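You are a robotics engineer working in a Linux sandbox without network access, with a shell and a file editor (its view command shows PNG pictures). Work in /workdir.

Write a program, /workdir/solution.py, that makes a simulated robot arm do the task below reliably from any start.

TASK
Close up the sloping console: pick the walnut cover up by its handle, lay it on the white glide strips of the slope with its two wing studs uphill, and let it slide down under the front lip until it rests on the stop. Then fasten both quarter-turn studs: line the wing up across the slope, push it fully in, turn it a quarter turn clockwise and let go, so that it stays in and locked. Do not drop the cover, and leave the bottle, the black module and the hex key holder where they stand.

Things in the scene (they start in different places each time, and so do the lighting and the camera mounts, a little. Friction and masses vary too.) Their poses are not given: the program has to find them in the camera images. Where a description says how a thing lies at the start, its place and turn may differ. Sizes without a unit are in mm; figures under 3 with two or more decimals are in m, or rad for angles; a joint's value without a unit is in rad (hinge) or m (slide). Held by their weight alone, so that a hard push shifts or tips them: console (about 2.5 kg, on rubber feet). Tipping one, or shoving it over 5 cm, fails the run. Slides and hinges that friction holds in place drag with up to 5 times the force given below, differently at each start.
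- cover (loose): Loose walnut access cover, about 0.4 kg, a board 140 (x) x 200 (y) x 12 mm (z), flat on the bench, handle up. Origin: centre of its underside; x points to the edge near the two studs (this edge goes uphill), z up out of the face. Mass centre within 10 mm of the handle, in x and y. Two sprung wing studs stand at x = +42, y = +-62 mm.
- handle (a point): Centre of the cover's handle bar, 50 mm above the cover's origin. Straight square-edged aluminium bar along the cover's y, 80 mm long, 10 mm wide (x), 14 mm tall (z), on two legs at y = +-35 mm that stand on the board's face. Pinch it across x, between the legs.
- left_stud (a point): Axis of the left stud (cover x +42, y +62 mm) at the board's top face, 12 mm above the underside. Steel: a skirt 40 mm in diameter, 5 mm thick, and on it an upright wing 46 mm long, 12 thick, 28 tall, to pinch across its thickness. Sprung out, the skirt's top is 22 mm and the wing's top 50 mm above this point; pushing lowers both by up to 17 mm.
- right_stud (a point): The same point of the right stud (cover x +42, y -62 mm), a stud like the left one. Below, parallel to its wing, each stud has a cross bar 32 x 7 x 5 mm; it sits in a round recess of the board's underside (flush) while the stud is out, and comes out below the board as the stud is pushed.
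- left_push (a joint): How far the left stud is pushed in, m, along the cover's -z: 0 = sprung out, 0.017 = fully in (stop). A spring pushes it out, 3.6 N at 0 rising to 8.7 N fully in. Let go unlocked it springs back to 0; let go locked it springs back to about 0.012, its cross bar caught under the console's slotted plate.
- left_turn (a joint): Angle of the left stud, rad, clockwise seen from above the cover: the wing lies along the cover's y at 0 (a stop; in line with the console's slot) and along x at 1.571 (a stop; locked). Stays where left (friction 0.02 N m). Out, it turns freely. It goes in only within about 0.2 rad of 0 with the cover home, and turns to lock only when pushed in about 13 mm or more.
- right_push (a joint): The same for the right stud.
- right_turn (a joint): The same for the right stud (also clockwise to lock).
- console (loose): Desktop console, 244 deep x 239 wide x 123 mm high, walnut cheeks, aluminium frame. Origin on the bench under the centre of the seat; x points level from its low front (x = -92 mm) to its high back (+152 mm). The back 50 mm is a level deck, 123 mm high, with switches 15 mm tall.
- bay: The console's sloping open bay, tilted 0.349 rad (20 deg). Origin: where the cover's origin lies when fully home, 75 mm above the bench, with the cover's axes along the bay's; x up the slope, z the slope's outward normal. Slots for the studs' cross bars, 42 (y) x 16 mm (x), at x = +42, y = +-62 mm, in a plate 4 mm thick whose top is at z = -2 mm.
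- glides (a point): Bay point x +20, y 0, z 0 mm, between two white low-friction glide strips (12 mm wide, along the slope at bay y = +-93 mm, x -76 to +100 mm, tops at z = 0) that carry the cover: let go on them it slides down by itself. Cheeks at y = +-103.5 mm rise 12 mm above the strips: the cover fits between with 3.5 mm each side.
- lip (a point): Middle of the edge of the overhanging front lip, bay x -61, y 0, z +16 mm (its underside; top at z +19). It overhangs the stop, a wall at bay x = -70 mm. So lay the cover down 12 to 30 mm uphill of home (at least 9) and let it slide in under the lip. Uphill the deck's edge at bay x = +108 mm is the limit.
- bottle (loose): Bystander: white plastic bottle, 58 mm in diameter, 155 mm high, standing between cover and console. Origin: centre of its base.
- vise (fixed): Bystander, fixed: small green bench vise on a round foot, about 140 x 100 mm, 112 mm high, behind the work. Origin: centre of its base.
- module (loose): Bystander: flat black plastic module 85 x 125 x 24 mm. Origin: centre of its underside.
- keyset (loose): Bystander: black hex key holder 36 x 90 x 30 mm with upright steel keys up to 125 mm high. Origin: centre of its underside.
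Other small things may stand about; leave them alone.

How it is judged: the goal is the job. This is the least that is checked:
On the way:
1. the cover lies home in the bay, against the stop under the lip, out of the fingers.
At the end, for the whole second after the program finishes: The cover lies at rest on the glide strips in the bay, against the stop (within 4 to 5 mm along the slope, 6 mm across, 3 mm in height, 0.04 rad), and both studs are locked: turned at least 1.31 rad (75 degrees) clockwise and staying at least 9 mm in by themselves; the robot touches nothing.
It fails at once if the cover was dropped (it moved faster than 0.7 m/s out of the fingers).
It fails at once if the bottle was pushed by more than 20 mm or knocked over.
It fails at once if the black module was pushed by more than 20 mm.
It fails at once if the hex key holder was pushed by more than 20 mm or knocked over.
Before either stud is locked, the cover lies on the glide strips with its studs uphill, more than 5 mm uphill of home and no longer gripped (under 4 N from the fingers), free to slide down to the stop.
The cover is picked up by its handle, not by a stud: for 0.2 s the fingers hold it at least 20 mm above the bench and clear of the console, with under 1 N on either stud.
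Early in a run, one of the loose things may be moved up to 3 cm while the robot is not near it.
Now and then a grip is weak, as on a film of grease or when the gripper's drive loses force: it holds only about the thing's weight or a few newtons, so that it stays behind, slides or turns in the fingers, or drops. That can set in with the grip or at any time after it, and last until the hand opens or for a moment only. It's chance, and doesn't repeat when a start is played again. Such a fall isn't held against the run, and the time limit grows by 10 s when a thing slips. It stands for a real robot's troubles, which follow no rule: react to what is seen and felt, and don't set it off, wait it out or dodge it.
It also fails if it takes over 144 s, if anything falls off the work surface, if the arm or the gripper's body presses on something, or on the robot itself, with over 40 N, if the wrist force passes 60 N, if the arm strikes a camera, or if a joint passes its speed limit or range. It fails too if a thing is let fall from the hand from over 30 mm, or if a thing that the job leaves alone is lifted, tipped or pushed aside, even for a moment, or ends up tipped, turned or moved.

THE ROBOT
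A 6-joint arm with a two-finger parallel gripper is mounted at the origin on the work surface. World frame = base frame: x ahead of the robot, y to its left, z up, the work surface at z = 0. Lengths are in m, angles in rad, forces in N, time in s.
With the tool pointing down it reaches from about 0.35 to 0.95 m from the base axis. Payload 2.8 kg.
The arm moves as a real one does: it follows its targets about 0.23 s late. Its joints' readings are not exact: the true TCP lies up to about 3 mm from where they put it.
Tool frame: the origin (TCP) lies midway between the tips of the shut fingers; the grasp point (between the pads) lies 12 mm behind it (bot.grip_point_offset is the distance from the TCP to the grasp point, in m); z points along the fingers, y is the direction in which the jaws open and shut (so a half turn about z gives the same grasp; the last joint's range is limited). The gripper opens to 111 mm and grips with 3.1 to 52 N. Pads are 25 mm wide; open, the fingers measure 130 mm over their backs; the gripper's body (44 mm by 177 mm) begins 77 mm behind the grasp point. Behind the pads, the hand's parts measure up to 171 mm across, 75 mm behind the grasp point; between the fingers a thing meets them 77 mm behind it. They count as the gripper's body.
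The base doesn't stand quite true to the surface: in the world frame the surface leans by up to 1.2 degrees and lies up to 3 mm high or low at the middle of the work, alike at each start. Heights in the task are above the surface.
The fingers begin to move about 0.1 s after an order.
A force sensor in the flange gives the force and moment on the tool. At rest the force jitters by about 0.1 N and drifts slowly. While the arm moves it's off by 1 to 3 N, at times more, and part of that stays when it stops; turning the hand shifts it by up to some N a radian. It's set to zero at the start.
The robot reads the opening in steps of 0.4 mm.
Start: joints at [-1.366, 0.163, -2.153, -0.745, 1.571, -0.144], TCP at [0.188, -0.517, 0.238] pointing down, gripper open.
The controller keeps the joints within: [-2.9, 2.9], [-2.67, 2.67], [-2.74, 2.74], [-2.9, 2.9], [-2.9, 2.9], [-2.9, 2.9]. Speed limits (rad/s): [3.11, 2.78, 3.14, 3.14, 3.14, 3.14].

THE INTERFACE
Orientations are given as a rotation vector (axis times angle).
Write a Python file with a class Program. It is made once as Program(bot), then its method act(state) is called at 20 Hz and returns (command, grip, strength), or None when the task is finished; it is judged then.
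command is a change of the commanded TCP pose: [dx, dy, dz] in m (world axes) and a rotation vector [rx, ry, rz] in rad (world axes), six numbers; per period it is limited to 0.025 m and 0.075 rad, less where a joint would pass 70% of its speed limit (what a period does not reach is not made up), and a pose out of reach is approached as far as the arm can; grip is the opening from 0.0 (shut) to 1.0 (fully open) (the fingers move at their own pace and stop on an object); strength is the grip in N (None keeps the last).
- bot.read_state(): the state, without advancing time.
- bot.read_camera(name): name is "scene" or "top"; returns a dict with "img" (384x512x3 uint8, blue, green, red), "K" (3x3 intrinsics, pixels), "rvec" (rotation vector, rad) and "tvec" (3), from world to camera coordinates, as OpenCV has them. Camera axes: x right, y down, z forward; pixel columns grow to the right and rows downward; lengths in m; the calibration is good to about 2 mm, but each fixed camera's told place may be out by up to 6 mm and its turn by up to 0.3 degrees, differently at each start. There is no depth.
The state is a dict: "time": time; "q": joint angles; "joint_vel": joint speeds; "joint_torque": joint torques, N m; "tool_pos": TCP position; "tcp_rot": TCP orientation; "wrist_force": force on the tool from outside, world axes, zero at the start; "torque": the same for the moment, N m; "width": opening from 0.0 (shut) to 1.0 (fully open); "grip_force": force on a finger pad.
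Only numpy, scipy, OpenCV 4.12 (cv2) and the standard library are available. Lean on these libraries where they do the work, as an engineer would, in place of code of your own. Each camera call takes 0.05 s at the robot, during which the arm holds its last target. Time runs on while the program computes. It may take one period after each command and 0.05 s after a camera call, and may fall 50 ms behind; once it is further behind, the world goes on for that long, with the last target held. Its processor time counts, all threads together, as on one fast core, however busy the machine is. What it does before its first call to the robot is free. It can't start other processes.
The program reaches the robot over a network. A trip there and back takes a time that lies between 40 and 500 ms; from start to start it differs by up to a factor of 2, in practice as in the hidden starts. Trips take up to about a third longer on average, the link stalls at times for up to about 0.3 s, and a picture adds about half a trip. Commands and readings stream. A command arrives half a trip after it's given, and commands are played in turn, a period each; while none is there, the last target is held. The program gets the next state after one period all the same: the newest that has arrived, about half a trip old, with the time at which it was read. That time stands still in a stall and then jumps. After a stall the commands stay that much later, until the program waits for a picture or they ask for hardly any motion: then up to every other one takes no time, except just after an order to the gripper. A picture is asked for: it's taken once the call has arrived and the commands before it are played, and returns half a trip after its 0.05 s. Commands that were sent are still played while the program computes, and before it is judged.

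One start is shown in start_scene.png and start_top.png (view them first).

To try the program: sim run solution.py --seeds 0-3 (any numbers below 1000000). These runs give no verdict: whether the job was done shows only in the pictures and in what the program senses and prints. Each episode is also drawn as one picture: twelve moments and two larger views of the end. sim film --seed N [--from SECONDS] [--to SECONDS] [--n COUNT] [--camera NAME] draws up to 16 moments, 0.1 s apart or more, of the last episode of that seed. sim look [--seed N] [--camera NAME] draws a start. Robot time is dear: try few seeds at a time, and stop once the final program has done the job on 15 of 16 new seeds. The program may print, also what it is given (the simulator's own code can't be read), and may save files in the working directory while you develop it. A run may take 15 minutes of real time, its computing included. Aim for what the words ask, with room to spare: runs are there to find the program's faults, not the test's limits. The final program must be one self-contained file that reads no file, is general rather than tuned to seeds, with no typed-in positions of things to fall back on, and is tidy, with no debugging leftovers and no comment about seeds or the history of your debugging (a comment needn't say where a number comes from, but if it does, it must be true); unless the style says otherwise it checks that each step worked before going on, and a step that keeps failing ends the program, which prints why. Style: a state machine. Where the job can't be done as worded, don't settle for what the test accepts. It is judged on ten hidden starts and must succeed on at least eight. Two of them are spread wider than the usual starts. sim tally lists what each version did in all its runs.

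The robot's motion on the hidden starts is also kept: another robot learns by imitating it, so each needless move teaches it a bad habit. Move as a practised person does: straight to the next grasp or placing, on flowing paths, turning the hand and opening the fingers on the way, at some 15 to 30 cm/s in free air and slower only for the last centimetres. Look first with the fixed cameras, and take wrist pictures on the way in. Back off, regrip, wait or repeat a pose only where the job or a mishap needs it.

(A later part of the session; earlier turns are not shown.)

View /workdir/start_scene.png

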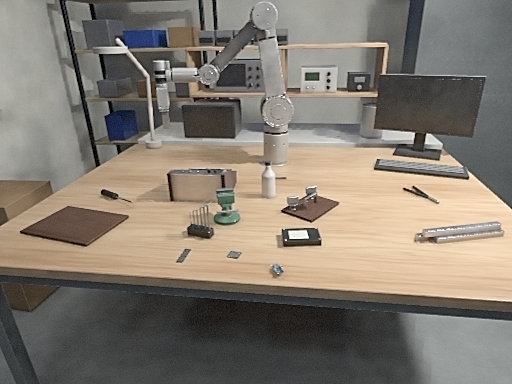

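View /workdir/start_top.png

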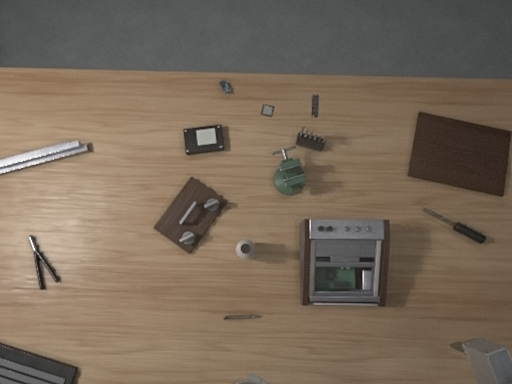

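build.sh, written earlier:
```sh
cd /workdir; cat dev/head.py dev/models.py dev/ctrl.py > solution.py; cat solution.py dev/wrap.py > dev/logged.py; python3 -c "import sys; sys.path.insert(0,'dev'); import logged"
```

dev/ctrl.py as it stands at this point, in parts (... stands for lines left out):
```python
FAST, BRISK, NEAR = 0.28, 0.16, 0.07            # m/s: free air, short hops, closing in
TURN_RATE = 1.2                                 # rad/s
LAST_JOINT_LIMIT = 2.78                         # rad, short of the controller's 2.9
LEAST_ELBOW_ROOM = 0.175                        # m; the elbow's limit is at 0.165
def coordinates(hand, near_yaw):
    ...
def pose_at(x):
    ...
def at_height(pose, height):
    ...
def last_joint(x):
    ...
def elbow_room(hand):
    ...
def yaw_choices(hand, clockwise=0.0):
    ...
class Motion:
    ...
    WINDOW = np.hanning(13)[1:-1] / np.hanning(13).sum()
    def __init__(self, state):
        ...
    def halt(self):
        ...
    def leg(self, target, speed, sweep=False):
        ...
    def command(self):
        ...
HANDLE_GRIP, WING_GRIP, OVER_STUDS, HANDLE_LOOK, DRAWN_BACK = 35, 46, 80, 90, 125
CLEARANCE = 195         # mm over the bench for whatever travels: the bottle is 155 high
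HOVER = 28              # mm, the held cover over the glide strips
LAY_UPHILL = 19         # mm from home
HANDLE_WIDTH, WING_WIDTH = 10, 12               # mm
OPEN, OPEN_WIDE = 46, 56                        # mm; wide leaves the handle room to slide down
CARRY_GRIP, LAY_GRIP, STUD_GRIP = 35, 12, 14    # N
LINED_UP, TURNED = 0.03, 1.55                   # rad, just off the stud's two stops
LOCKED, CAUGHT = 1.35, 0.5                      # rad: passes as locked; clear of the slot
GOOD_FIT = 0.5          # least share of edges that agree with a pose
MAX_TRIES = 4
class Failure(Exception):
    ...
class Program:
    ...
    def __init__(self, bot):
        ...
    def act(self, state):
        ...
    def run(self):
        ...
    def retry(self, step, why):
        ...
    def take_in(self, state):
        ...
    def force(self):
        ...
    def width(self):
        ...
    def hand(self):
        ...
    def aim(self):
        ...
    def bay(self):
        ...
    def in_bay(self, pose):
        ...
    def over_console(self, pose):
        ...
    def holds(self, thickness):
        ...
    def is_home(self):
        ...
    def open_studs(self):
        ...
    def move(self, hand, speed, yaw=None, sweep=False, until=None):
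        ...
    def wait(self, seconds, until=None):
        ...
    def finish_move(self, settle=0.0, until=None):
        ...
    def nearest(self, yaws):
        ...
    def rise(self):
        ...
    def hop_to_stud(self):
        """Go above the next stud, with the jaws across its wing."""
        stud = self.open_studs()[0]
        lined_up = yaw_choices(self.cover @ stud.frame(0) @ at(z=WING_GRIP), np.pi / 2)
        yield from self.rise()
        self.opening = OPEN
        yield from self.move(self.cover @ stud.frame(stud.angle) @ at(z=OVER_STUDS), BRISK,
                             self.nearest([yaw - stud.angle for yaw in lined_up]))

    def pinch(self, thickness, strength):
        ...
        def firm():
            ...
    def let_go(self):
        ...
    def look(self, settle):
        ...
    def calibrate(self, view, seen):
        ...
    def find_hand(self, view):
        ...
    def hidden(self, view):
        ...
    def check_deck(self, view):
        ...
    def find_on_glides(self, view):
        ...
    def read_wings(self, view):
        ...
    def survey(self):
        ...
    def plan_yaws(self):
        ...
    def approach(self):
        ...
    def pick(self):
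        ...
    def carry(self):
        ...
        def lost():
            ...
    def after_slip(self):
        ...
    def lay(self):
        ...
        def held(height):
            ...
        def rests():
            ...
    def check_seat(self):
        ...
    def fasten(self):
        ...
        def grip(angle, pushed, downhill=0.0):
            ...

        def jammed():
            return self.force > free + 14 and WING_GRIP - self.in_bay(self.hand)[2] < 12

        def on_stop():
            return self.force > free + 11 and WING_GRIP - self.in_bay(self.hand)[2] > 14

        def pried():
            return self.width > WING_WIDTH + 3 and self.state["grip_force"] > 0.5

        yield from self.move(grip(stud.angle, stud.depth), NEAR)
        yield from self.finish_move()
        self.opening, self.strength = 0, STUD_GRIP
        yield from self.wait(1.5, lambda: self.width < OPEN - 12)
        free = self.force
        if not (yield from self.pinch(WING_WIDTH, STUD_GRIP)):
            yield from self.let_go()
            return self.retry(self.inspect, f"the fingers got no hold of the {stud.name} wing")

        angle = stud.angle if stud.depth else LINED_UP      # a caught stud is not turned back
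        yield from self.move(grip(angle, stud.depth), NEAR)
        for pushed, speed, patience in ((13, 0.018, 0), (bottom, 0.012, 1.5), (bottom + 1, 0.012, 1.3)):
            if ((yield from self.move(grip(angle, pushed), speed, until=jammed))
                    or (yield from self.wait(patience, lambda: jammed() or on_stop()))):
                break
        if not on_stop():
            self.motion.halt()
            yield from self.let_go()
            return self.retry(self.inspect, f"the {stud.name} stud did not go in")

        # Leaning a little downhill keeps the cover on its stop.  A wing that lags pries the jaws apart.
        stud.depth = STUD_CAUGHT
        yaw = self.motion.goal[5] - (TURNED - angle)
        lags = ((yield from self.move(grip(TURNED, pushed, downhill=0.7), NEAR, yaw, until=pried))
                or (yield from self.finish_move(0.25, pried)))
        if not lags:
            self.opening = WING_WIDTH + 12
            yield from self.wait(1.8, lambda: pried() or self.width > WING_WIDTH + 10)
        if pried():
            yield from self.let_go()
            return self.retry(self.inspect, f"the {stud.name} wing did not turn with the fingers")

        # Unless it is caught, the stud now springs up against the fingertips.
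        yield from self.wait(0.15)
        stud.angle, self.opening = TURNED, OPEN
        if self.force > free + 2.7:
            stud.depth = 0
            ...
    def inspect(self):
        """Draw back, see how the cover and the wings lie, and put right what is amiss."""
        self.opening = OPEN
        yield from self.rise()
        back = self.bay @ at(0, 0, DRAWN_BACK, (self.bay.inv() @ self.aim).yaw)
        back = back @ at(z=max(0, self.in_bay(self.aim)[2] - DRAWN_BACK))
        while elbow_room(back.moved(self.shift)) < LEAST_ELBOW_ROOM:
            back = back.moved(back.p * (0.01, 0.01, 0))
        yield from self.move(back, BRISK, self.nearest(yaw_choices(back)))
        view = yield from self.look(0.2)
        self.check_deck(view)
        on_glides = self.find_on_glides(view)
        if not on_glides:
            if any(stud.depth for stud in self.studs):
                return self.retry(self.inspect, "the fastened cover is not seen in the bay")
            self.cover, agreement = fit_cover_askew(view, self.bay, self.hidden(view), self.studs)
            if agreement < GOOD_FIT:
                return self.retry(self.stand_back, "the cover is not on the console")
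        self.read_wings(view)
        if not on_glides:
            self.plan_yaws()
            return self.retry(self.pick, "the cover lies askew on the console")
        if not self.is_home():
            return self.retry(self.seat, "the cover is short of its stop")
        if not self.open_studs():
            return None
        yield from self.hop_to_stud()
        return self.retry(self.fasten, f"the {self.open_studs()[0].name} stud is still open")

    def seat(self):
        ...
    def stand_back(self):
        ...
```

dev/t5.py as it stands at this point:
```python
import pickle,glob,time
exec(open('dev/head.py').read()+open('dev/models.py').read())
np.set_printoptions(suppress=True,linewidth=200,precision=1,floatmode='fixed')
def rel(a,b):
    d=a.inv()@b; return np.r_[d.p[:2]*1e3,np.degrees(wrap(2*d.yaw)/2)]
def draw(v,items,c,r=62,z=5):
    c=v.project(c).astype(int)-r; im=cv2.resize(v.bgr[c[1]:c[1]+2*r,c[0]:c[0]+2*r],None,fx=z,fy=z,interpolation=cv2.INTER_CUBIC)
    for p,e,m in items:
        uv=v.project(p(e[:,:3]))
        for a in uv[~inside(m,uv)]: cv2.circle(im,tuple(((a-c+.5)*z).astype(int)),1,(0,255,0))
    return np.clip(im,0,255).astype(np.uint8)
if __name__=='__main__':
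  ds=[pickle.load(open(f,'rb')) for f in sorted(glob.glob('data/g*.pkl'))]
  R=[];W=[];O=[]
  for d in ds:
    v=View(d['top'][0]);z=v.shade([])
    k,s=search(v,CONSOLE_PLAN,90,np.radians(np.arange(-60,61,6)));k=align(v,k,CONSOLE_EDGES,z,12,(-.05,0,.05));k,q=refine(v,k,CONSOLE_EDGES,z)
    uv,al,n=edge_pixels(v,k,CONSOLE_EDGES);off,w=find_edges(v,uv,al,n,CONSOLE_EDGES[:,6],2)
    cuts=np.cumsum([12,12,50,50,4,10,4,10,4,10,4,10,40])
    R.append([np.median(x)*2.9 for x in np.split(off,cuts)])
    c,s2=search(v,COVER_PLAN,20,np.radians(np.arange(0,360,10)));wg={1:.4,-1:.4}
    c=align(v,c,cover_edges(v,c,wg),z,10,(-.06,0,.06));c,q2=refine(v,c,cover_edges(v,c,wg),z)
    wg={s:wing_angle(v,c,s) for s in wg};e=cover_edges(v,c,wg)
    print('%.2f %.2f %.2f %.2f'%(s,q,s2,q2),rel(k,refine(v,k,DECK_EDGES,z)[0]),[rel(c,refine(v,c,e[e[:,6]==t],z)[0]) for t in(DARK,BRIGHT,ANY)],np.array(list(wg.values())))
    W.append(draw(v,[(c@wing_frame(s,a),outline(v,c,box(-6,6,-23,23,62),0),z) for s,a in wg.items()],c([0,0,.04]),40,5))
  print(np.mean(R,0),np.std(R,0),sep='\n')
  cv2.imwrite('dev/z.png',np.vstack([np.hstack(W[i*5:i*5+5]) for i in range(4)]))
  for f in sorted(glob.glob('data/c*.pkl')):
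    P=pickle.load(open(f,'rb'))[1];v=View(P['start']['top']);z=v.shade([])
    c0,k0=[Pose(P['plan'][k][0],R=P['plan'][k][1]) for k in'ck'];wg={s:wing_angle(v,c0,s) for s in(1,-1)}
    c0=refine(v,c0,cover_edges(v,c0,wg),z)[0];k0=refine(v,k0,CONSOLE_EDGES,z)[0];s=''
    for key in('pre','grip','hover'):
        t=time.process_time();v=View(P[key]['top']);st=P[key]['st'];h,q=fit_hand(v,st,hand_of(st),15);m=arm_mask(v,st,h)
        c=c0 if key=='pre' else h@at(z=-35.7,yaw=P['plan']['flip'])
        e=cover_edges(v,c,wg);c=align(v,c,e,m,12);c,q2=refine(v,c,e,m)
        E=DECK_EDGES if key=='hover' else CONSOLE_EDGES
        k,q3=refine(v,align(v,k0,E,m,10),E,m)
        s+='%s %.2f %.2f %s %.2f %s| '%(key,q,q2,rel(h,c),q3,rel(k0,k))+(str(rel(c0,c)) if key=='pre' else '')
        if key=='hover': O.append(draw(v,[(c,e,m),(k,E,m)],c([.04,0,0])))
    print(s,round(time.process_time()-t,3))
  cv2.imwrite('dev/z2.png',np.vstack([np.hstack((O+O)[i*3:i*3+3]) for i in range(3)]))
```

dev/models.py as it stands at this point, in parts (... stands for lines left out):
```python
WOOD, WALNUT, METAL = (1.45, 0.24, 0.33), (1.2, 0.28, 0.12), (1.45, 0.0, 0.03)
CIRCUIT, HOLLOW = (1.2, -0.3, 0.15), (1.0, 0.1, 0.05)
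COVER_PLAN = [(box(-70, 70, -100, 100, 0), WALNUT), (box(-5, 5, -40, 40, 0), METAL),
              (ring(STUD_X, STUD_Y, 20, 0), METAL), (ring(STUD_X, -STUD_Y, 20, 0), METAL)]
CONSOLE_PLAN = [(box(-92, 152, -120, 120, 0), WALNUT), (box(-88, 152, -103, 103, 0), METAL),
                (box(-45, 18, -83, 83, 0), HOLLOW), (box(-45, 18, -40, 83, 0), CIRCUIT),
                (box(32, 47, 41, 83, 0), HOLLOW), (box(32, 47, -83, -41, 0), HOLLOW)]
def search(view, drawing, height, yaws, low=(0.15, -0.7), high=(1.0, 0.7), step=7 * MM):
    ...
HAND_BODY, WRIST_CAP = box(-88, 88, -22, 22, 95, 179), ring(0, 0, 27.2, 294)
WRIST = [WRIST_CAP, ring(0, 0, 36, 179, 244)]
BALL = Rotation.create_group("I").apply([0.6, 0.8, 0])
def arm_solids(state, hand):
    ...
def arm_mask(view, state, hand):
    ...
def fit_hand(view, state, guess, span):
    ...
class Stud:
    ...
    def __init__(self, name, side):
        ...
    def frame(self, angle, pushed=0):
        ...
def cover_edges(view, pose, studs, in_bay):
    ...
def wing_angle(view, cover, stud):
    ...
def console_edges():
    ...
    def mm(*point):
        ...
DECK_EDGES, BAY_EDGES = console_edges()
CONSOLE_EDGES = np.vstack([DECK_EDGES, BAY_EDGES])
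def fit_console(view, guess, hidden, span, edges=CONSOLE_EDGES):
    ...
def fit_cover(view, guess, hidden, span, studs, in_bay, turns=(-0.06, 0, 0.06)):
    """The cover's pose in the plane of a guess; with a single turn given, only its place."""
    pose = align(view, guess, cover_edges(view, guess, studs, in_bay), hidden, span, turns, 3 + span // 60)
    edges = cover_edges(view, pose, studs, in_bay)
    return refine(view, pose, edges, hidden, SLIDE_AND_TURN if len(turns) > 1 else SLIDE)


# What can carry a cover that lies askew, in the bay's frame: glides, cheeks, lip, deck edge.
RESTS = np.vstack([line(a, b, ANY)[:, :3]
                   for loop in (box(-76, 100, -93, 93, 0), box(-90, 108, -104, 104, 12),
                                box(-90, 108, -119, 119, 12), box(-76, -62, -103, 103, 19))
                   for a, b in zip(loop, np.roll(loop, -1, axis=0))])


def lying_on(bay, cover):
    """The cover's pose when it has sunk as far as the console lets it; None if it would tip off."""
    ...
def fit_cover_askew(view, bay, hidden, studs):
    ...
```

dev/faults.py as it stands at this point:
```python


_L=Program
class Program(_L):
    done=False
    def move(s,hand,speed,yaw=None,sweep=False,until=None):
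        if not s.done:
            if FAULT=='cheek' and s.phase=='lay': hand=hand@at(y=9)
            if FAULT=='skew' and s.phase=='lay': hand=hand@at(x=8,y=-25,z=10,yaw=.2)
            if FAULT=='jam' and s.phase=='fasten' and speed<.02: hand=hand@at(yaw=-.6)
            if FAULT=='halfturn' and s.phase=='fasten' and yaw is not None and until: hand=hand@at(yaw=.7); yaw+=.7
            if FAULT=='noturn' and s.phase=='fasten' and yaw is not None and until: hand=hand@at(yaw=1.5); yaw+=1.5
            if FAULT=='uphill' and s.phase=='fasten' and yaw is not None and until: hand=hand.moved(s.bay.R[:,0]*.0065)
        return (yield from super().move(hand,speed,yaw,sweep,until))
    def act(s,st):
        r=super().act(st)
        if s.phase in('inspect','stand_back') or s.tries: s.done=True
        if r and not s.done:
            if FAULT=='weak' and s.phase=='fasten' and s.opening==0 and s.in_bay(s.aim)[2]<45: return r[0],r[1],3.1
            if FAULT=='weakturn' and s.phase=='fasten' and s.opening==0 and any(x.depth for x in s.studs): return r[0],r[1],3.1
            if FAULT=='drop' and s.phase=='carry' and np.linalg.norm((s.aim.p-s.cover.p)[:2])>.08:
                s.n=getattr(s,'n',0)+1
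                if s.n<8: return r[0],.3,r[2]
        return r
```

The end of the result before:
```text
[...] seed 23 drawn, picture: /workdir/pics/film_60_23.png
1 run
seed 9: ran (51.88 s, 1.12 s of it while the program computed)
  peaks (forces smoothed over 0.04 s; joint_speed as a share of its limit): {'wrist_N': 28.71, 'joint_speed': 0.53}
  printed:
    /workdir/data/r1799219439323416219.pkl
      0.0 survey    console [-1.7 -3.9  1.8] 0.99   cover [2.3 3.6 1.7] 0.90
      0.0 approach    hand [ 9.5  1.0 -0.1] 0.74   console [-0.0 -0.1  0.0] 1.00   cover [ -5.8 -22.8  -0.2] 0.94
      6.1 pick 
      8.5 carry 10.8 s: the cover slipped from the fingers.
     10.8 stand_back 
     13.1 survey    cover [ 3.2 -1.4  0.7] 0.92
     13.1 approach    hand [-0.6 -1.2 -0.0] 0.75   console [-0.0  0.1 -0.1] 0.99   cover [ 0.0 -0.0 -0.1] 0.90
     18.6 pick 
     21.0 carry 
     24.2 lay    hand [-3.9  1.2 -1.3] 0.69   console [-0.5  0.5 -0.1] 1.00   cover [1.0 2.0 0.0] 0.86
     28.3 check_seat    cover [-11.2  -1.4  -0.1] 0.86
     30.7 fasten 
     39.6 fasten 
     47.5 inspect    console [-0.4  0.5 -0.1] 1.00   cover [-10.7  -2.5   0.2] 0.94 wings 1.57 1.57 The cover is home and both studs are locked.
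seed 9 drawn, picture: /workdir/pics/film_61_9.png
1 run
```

```bash
cd /workdir; python3 dev/plot.py 012912964 026806074; sim film --seed 23 --from 20.5 --to 25 --n 12 --camera scene
```

View /workdir/dev/z.png

View /workdir/pics/film_60_23.png

```text
picture: /workdir/pics/part_0_23.png
```

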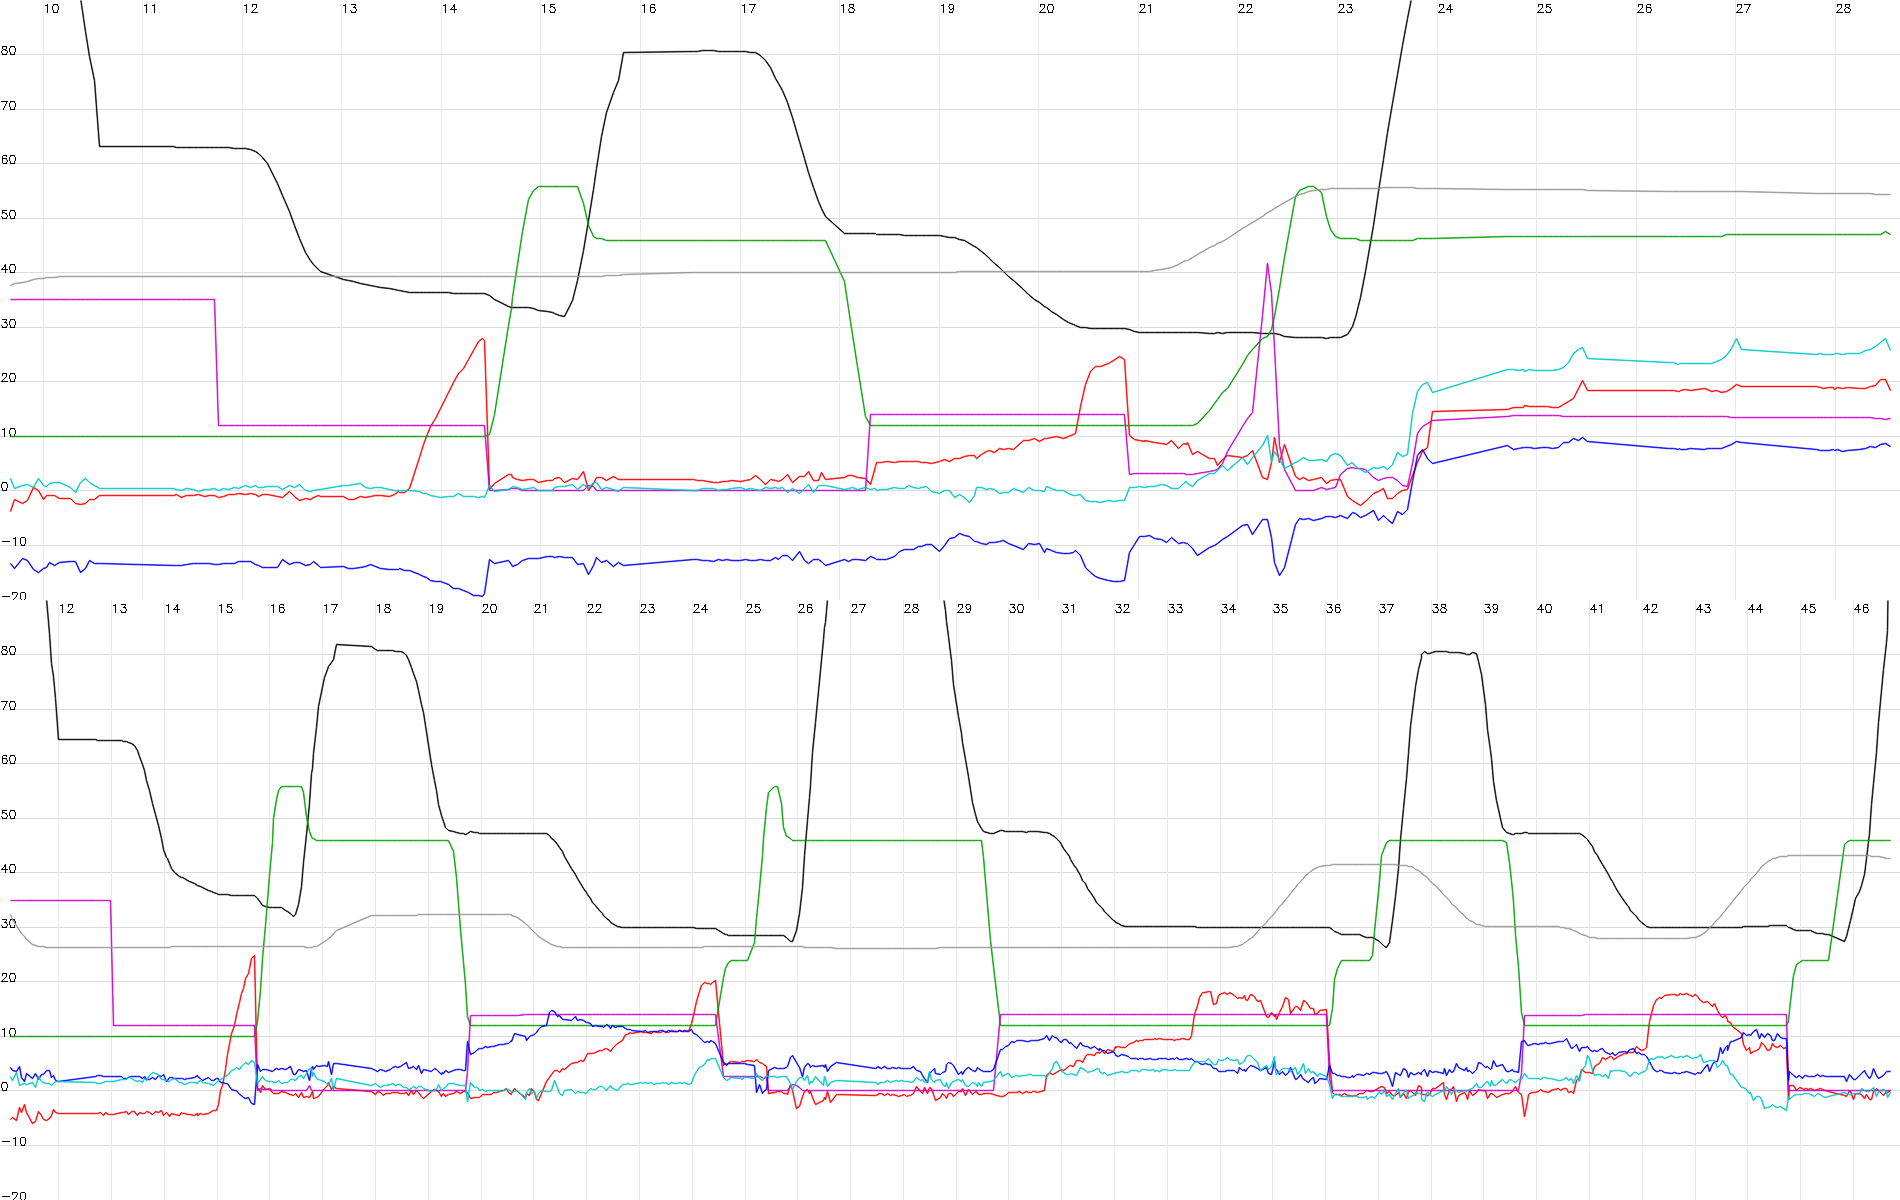

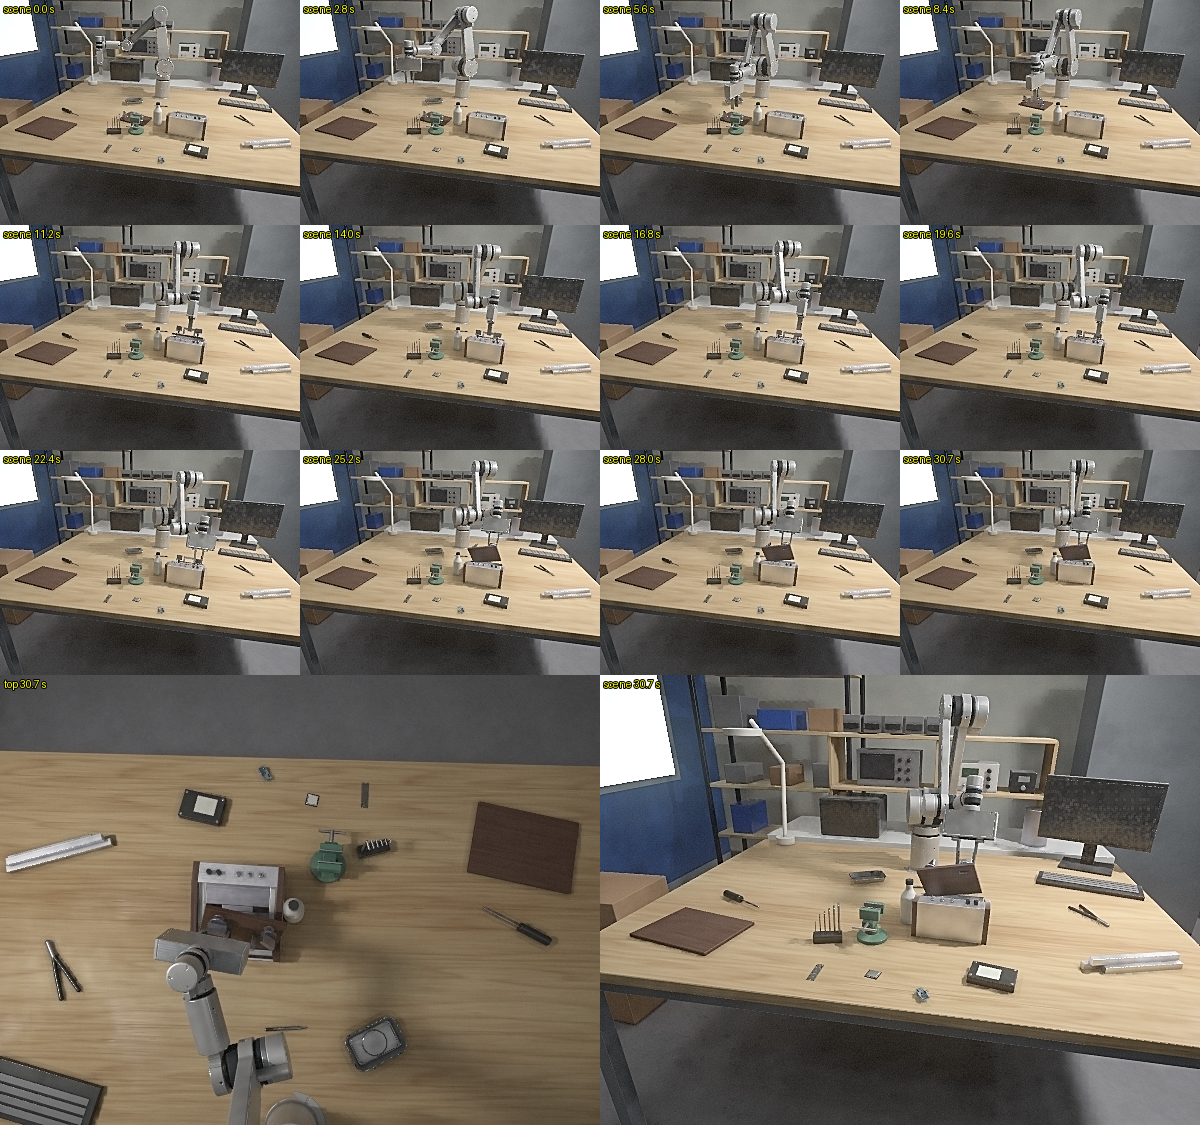

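```bash
cd /workdir; cat > dev/ed.py <<'E'
class Ed:
    def __init__(s,f): s.f=f; s.t=open(f).read()
    def rep(s,a,b):
        assert s.t.count(a)==1,(s.t.count(a),a)
        s.t=s.t.replace(a,b); open(s.f,'w').write(s.t)
E
python3 - <<'E'
import sys; sys.path.insert(0,'dev')
from ed import Ed
c=Ed('dev/ctrl.py')
c.rep('''        yield from self.rise()
        self.opening = OPEN
        yield from self.move(self.cover @ stud.frame(stud.angle) @ at(z=OVER_STUDS), BRISK,
                             self.nearest([yaw - stud.angle for yaw in lined_up]))
''','''        yield from self.rise()
        yield from self.move(self.cover @ stud.frame(stud.angle) @ at(z=OVER_STUDS), BRISK,
                             self.nearest([yaw - stud.angle for yaw in lined_up]))
        self.opening = OPEN
''')
c.rep('''what is amiss."""
        self.opening = OPEN
''','''what is amiss."""
        self.opening = max(self.opening, OPEN)
''')
c.rep("46, 56 ","46, 58 ")
c.rep('''        def pried():
            return self.width > WING_WIDTH + 3 and self.state["grip_force"] > 0.5
''','''        def pried():
            return self.width > WING_WIDTH + 3 and self.state["grip_force"] > 0.5

        def losing_hold():
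            return pried() or self.state["grip_force"] < 0.4 * STUD_GRIP
''')
c.rep('''        lags = ((yield from self.move(grip(TURNED, pushed, downhill=0.7), NEAR, yaw, until=pried))
                or (yield from self.finish_move(0.25, pried)))
        if not lags:
''','''        cut_short = ((yield from self.move(grip(TURNED, pushed, downhill=0.7), NEAR, yaw, until=losing_hold))
                     or (yield from self.finish_move(0.25, losing_hold)))
        if not cut_short:
''')
c.rep('''        if pried():
            yield from self.let_go()
            return self.retry(self.inspect, f"the {stud.name} wing did not turn with the fingers")''','''        if cut_short or pried():
            yield from self.let_go()
            return self.retry(self.inspect, f"the {stud.name} stud did not turn to lock")''')
m=Ed('dev/models.py')
m.rep('''for loop in (box(-76, 100, -93, 93, 0), box(-90, 108, -104, 104, 12),
                                box(-90, 108, -119, 119, 12), box(-76, -62, -103, 103, 19))''','''for loop in (box(20, 60, -83, 83, -2), box(-56, 100, -87, 87, 0),
                                box(-90, 108, -104, 104, 12), box(-90, 108, -119, 119, 12),
                                box(-76, -62, -103, 103, 19))''')
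m.rep("in the bay's frame: glides, cheeks, lip, deck edge.","in the bay's frame: plate, glides, cheeks, lip.")
f=Ed('dev/faults.py')
f.rep("and speed<.02: hand","and s.opening==0 and not until is None and speed<.02 or FAULT=='jam' and s.phase=='fasten' and s.opening==0 and until is None: hand")
E
sh dev/build.sh; (sim run dev/f_cheek.py --seeds 20 &  sim run dev/f_jam.py --seeds 21 & sim run dev/f_weakturn.py --seeds 23 & wait)  | grep -v '^ *$';  (sim run dev/f_skew.py --seeds 10 & sim run dev/f_halfturn.py --seeds 11 & sim run dev/f_uphill.py --seeds 12 & sim run dev/f_weak.py --seeds 13 & wait) | grep -v '^ *$'
```

```text
seed 21: ran (42.73 s, 0.79 s of it while the program computed)
  peaks (forces smoothed over 0.04 s; joint_speed as a share of its limit): {'wrist_N': 25.27, 'joint_speed': 0.44}
  printed:
    /workdir/data/r1799219531865206410.pkl
      0.0 survey    console [-2.8  3.9 -5.8] 0.95   cover [-3.6  0.9 -4.6] 0.92
      0.0 approach    hand [ 3.8  2.2 -0.0] 0.84   console [-0.0  0.0 -0.0] 0.95   cover [-0.4  0.2  0.3] 0.98
      4.3 pick 
      6.5 carry 
      9.8 lay    hand [2.4 3.1 0.6] 0.84   console [20.7  3.1  0.1] 0.99   cover [ 0.1 -0.2  0.0] 0.66
     14.7 check_seat    cover [-10.9   2.2  -0.6] 0.73
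     16.9 fasten 20.4 s: the left stud did not go in.
     20.4 inspect    console [ 0.0 -0.1  0.0] 0.99   cover [-11.5   3.5  -0.2] 0.7123.3 s: the left stud is still open.
     wings 0.60 0.55 
     23.3 fasten 
     31.8 fasten 
     38.9 inspect    console [ 0.0 -0.1  0.0] 0.99   cover [-11.0   3.3  -0.2] 0.95 wings 1.50 1.50 The cover is home and both studs are locked.
seed 21 drawn, picture: /workdir/pics/film_64_21.png
1 run
seed 23: ran (44.03 s, 0.8 s of it while the program computed)
  peaks (forces smoothed over 0.04 s; joint_speed as a share of its limit): {'wrist_N': 26.35, 'joint_speed': 0.43}
  printed:
    /workdir/data/r1799219531841471053.pkl
      0.0 survey    console [-3.1  5.2 -5.3] 0.90   cover [-0.8 -2.5  2.5] 0.81
      0.0 approach    hand [-0.1 -8.1 -0.1] 0.78   console [-11.7 -11.9   0.0] 0.92   cover [0.2 0.0 0.3] 0.86
      4.9 pick 
      7.0 carry 
      9.7 lay    hand [3.6 2.4 1.1] 0.75   console [-0.5 -0.8  0.3] 0.98   cover [-1.9 -2.2  0.0] 0.58
     14.3 check_seat    cover [-11.3   0.3   0.2] 0.69
     16.6 fasten 21.5 s: the left stud did not turn to lock.
     21.5 inspect    console [-0.5 -1.1  0.4] 0.89   cover [-12.1   1.5   0.4] 0.7124.4 s: the left stud is still open.
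     wings 0.15 0.65 
     24.4 fasten 
     32.3 fasten 
     40.1 inspect    console [-0.5 -1.1  0.4] 0.89   cover [-11.3   1.1  -0.0] 0.92 wings 1.50 1.50 The cover is home and both studs are locked.
seed 23 drawn, picture: /workdir/pics/film_63_23.png
1 run
seed 20: ran (50.39 s, 1.72 s of it while the program computed)
  peaks (forces smoothed over 0.04 s; joint_speed as a share of its limit): {'wrist_N': 27.28, 'joint_speed': 0.37}
  printed:
    /workdir/data/r1799219531836890270.pkl
      0.0 survey    console [-2.1 -2.5  0.7] 0.96   cover [-3.1 -0.5  1.1] 0.81
      0.0 approach    hand [ 1.0 -2.0 -0.0] 0.69   console [-0.0 -0.0  0.0] 0.96   cover [ 2.2 21.4  0.3] 0.72
      6.1 pick 
      8.4 carry 
     11.7 lay    hand [-1.9 -4.6 -0.7] 0.76   console [ 0.0 -0.4  0.2] 0.99   cover [ 0.1 -4.0  0.0] 0.87
     15.7 check_seat    cover [-4.4  7.3  0.9] 0.9118.0 s: the cover was not seen home.
     18.0 inspect    console [ 0.2 -0.0  0.1] 0.99   cover [-4.4  7.5  0.9] 0.90   cover [-8.3 10.9  0.4] 0.91   cover [-1.8  1.6 -0.7] 0.91   cover [-0.0 -0.0 -0.0] 0.9119.9 s: the cover lies askew on the console.
     wings 0.45 0.40 
     19.9 pick 
     23.1 carry 
     23.6 lay    hand [-0.7  1.1 -0.2] 0.75   console [ 0.0 -0.3  0.2] 0.96   cover [-0.6 -0.5  0.0] 0.90
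     28.0 check_seat    cover [-11.6  -1.9  -0.1] 0.82
     30.5 fasten 
     39.1 fasten 
     46.5 inspect    console [ 0.1 -0.2  0.2] 0.99   cover [-11.0  -2.6  -0.1] 0.91 wings 1.57 1.55 The cover is home and both studs are locked.
seed 20 drawn, picture: /workdir/pics/film_62_20.png
1 run
seed 12: ran (39.81 s, 0.65 s of it while the program computed)
  peaks (forces smoothed over 0.04 s; joint_speed as a share of its limit): {'wrist_N': 24.34, 'joint_speed': 0.53}
  printed:
    /workdir/data/r1799219577946397760.pkl
      0.0 survey    console [-3.2 -4.7  2.7] 0.95   cover [ 1.0 -1.4  3.1] 0.76
      0.0 approach    hand [ 3.2  0.9 -0.0] 0.89   console [-0.0 -0.0  0.0] 0.95   cover [-22.8  -6.4  -2.2] 0.78
      5.7 pick 
      7.8 carry 
     11.6 lay    hand [-3.9  1.1 -1.4] 0.85   console [-0.7  0.1 -0.0] 1.00   cover [-0.4 -1.6  0.0] 0.68
     16.1 check_seat    cover [-11.0  -0.8  -0.1] 0.82
     18.3 fasten 
     28.0 fasten 
     35.8 inspect    console [-0.2  0.1 -0.1] 1.00   cover [-8.7  0.1 -0.6] 0.84 wings 1.55 1.55 The cover is home and both studs are locked.
seed 12 drawn, picture: /workdir/pics/film_67_12.png
1 run
seed 10: ran (38.92 s, 5.14 s of it while the program computed)
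  peaks (forces smoothed over 0.04 s; joint_speed as a share of its limit): {'wrist_N': 22.94, 'joint_speed': 0.27}
  printed:
    /workdir/data/r1799219577905806321.pkl
      0.0 survey    console [-0.3  1.0 -4.3] 0.95   cover [-6.7 -1.0  0.2] 0.87
      0.0 approach    hand [-1.0 -1.7 -0.0] 0.89   console [ 0.0 -0.1  0.1] 0.95   cover [ 0.8 -0.2 -0.1] 0.94
      4.2 pick 
      6.5 carry 
      9.8 lay    hand [ 3.5 -0.9  1.3] 0.77   console [-16.0   7.3   0.0] 1.00   cover [1.1 2.7 0.0] 0.72
     14.1 check_seat    cover [-26.2 -20.9  -0.1] 0.3116.6 s: the cover was not seen home.
     16.6 inspect    console [ 0.3  0.3 -0.1] 0.97   cover [-26.4 -20.7   0.3] 0.28   cover [-68.4 -36.6   1.4] 0.26   cover [-2.3  0.7 -0.9] 0.27   cover [-0.2 -0.2  0.2] 0.2818.4 s: the cover is not on the console.
     wings 0.20 0.20 
     18.4 stand_back 
     22.1 survey    cover [-7.1  1.6 -1.6] 0.22   cover [-68.1  21.9  -0.0] 0.19   cover [-2.3 -0.5 -0.3] 0.21   cover [ 1.5  2.3 -3.1] 0.2322.1 s: the cover does not lie flat on the bench.
     22.1 stand_back 
     26.7 survey    cover [-7.2  1.6 -1.6] 0.24   cover [-68.4 -36.0   0.7] 0.23   cover [-2.1 -0.1  0.2] 0.25   cover [-0.4  0.6 -1.0] 0.2626.7 s: the cover does not lie flat on the bench.
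     26.7 stand_back 
     31.1 survey    cover [-7.2  1.6 -1.6] 0.22   cover [-68.1  22.1  -0.1] 0.19   cover [-2.5 -0.9  0.2] 0.17   cover [-0.1 -1.1  1.2] 0.1931.1 s: the cover does not lie flat on the bench.
     31.1 stand_back 
     35.7 survey    cover [-7.1  1.7 -1.6] 0.23   cover [-68.1 -36.9   1.7] 0.24   cover [-1.6 -1.4  1.4] 0.25   cover [-0.0  0.1 -0.1] 0.25Gave up: the cover does not lie flat on the bench, 4 times.
seed 13: ran (46.43 s, 0.72 s of it while the program computed)
  peaks (forces smoothed over 0.04 s; joint_speed as a share of its limit): {'wrist_N': 28.4, 'joint_speed': 0.43}
  printed:
    /workdir/data/r1799219577919578651.pkl
      0.0 survey    console [ 1.0 -1.5 -0.9] 0.94   cover [1.5 2.1 0.9] 0.88
      0.0 approach    hand [ 3.9  1.6 -0.0] 0.78   console [ 16.8 -18.5   0.0] 0.92   cover [ 0.3  0.4 -0.1] 0.94
      6.0 pick 
      8.1 carry 
     11.4 lay    hand [-1.2 -1.6 -0.4] 0.81   console [-0.5  0.5 -0.0] 0.97   cover [ 0.2 -1.2  0.0] 0.88
     15.9 check_seat    cover [-11.6  -0.5  -0.1] 0.83
     18.1 fasten 24.6 s: the right stud did not go in.
     24.6 inspect    console [-0.4  0.7 -0.0] 0.92   cover [-11.9  -2.3  -0.1] 0.8727.5 s: the right stud is still open.
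     wings 0.80 0.00 
     27.5 fasten 
     35.4 fasten 
     42.8 inspect    console [-0.4  0.8 -0.1] 0.93   cover [-11.5  -2.3  -0.2] 0.96 wings 1.55 1.55 The cover is home and both studs are locked.
seed 10 drawn, picture: /workdir/pics/film_65_10.png
1 run
seed 13 drawn, picture: /workdir/pics/film_66_13.png
1 run
seed 11: ran (54.7 s, 0.82 s of it while the program computed)
  peaks (forces smoothed over 0.04 s; joint_speed as a share of its limit): {'wrist_N': 23.7, 'joint_speed': 0.36}
  printed:
    /workdir/data/r1799219577988167780.pkl
      0.0 survey    console [ 3.3  6.1 -1.2] 0.94   cover [ 2.5  0.2 -4.0] 0.95
      0.0 approach    hand [-5.2 -4.3  0.0] 0.82   console [ 0.0 -0.0  0.0] 0.93   cover [-13.6  17.0  -0.1] 0.90
      4.6 pick 
      6.9 carry 
     11.0 lay    hand [0.9 1.9 0.2] 0.84   console [-0.2 -0.5  0.2] 0.98   cover [-2.1  0.0  0.0] 0.92
     15.6 check_seat    cover [-10.7   1.0  -0.5] 0.77
     17.8 fasten 
     26.0 fasten 
     32.7 inspect    console [ 0.1 -0.7  0.3] 0.90   cover [-8.7 -0.4  2.9] 0.4235.1 s: the fastened cover is not seen in the bay.
     wings 1.55 1.55 
     35.1 inspect    console [-0.1 -0.7  0.3] 0.98   cover [-12.1   1.4  -0.3] 0.5937.3 s: the left stud is still open.
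     wings 0.80 0.80 
     37.3 fasten 
     44.7 fasten 
     50.7 inspect    console [-0.1 -0.7  0.2] 0.89   cover [-10.7   1.6  -0.3] 0.91 wings 1.50 1.55 The cover is home and both studs are locked.
seed 11 drawn, picture: /workdir/pics/film_68_11.png
1 run
```

```bash
cd /workdir; python3 dev/plot.py 905806321 988167780 946397760
```

View /workdir/dev/z2.png

View /workdir/pics/film_65_10.png

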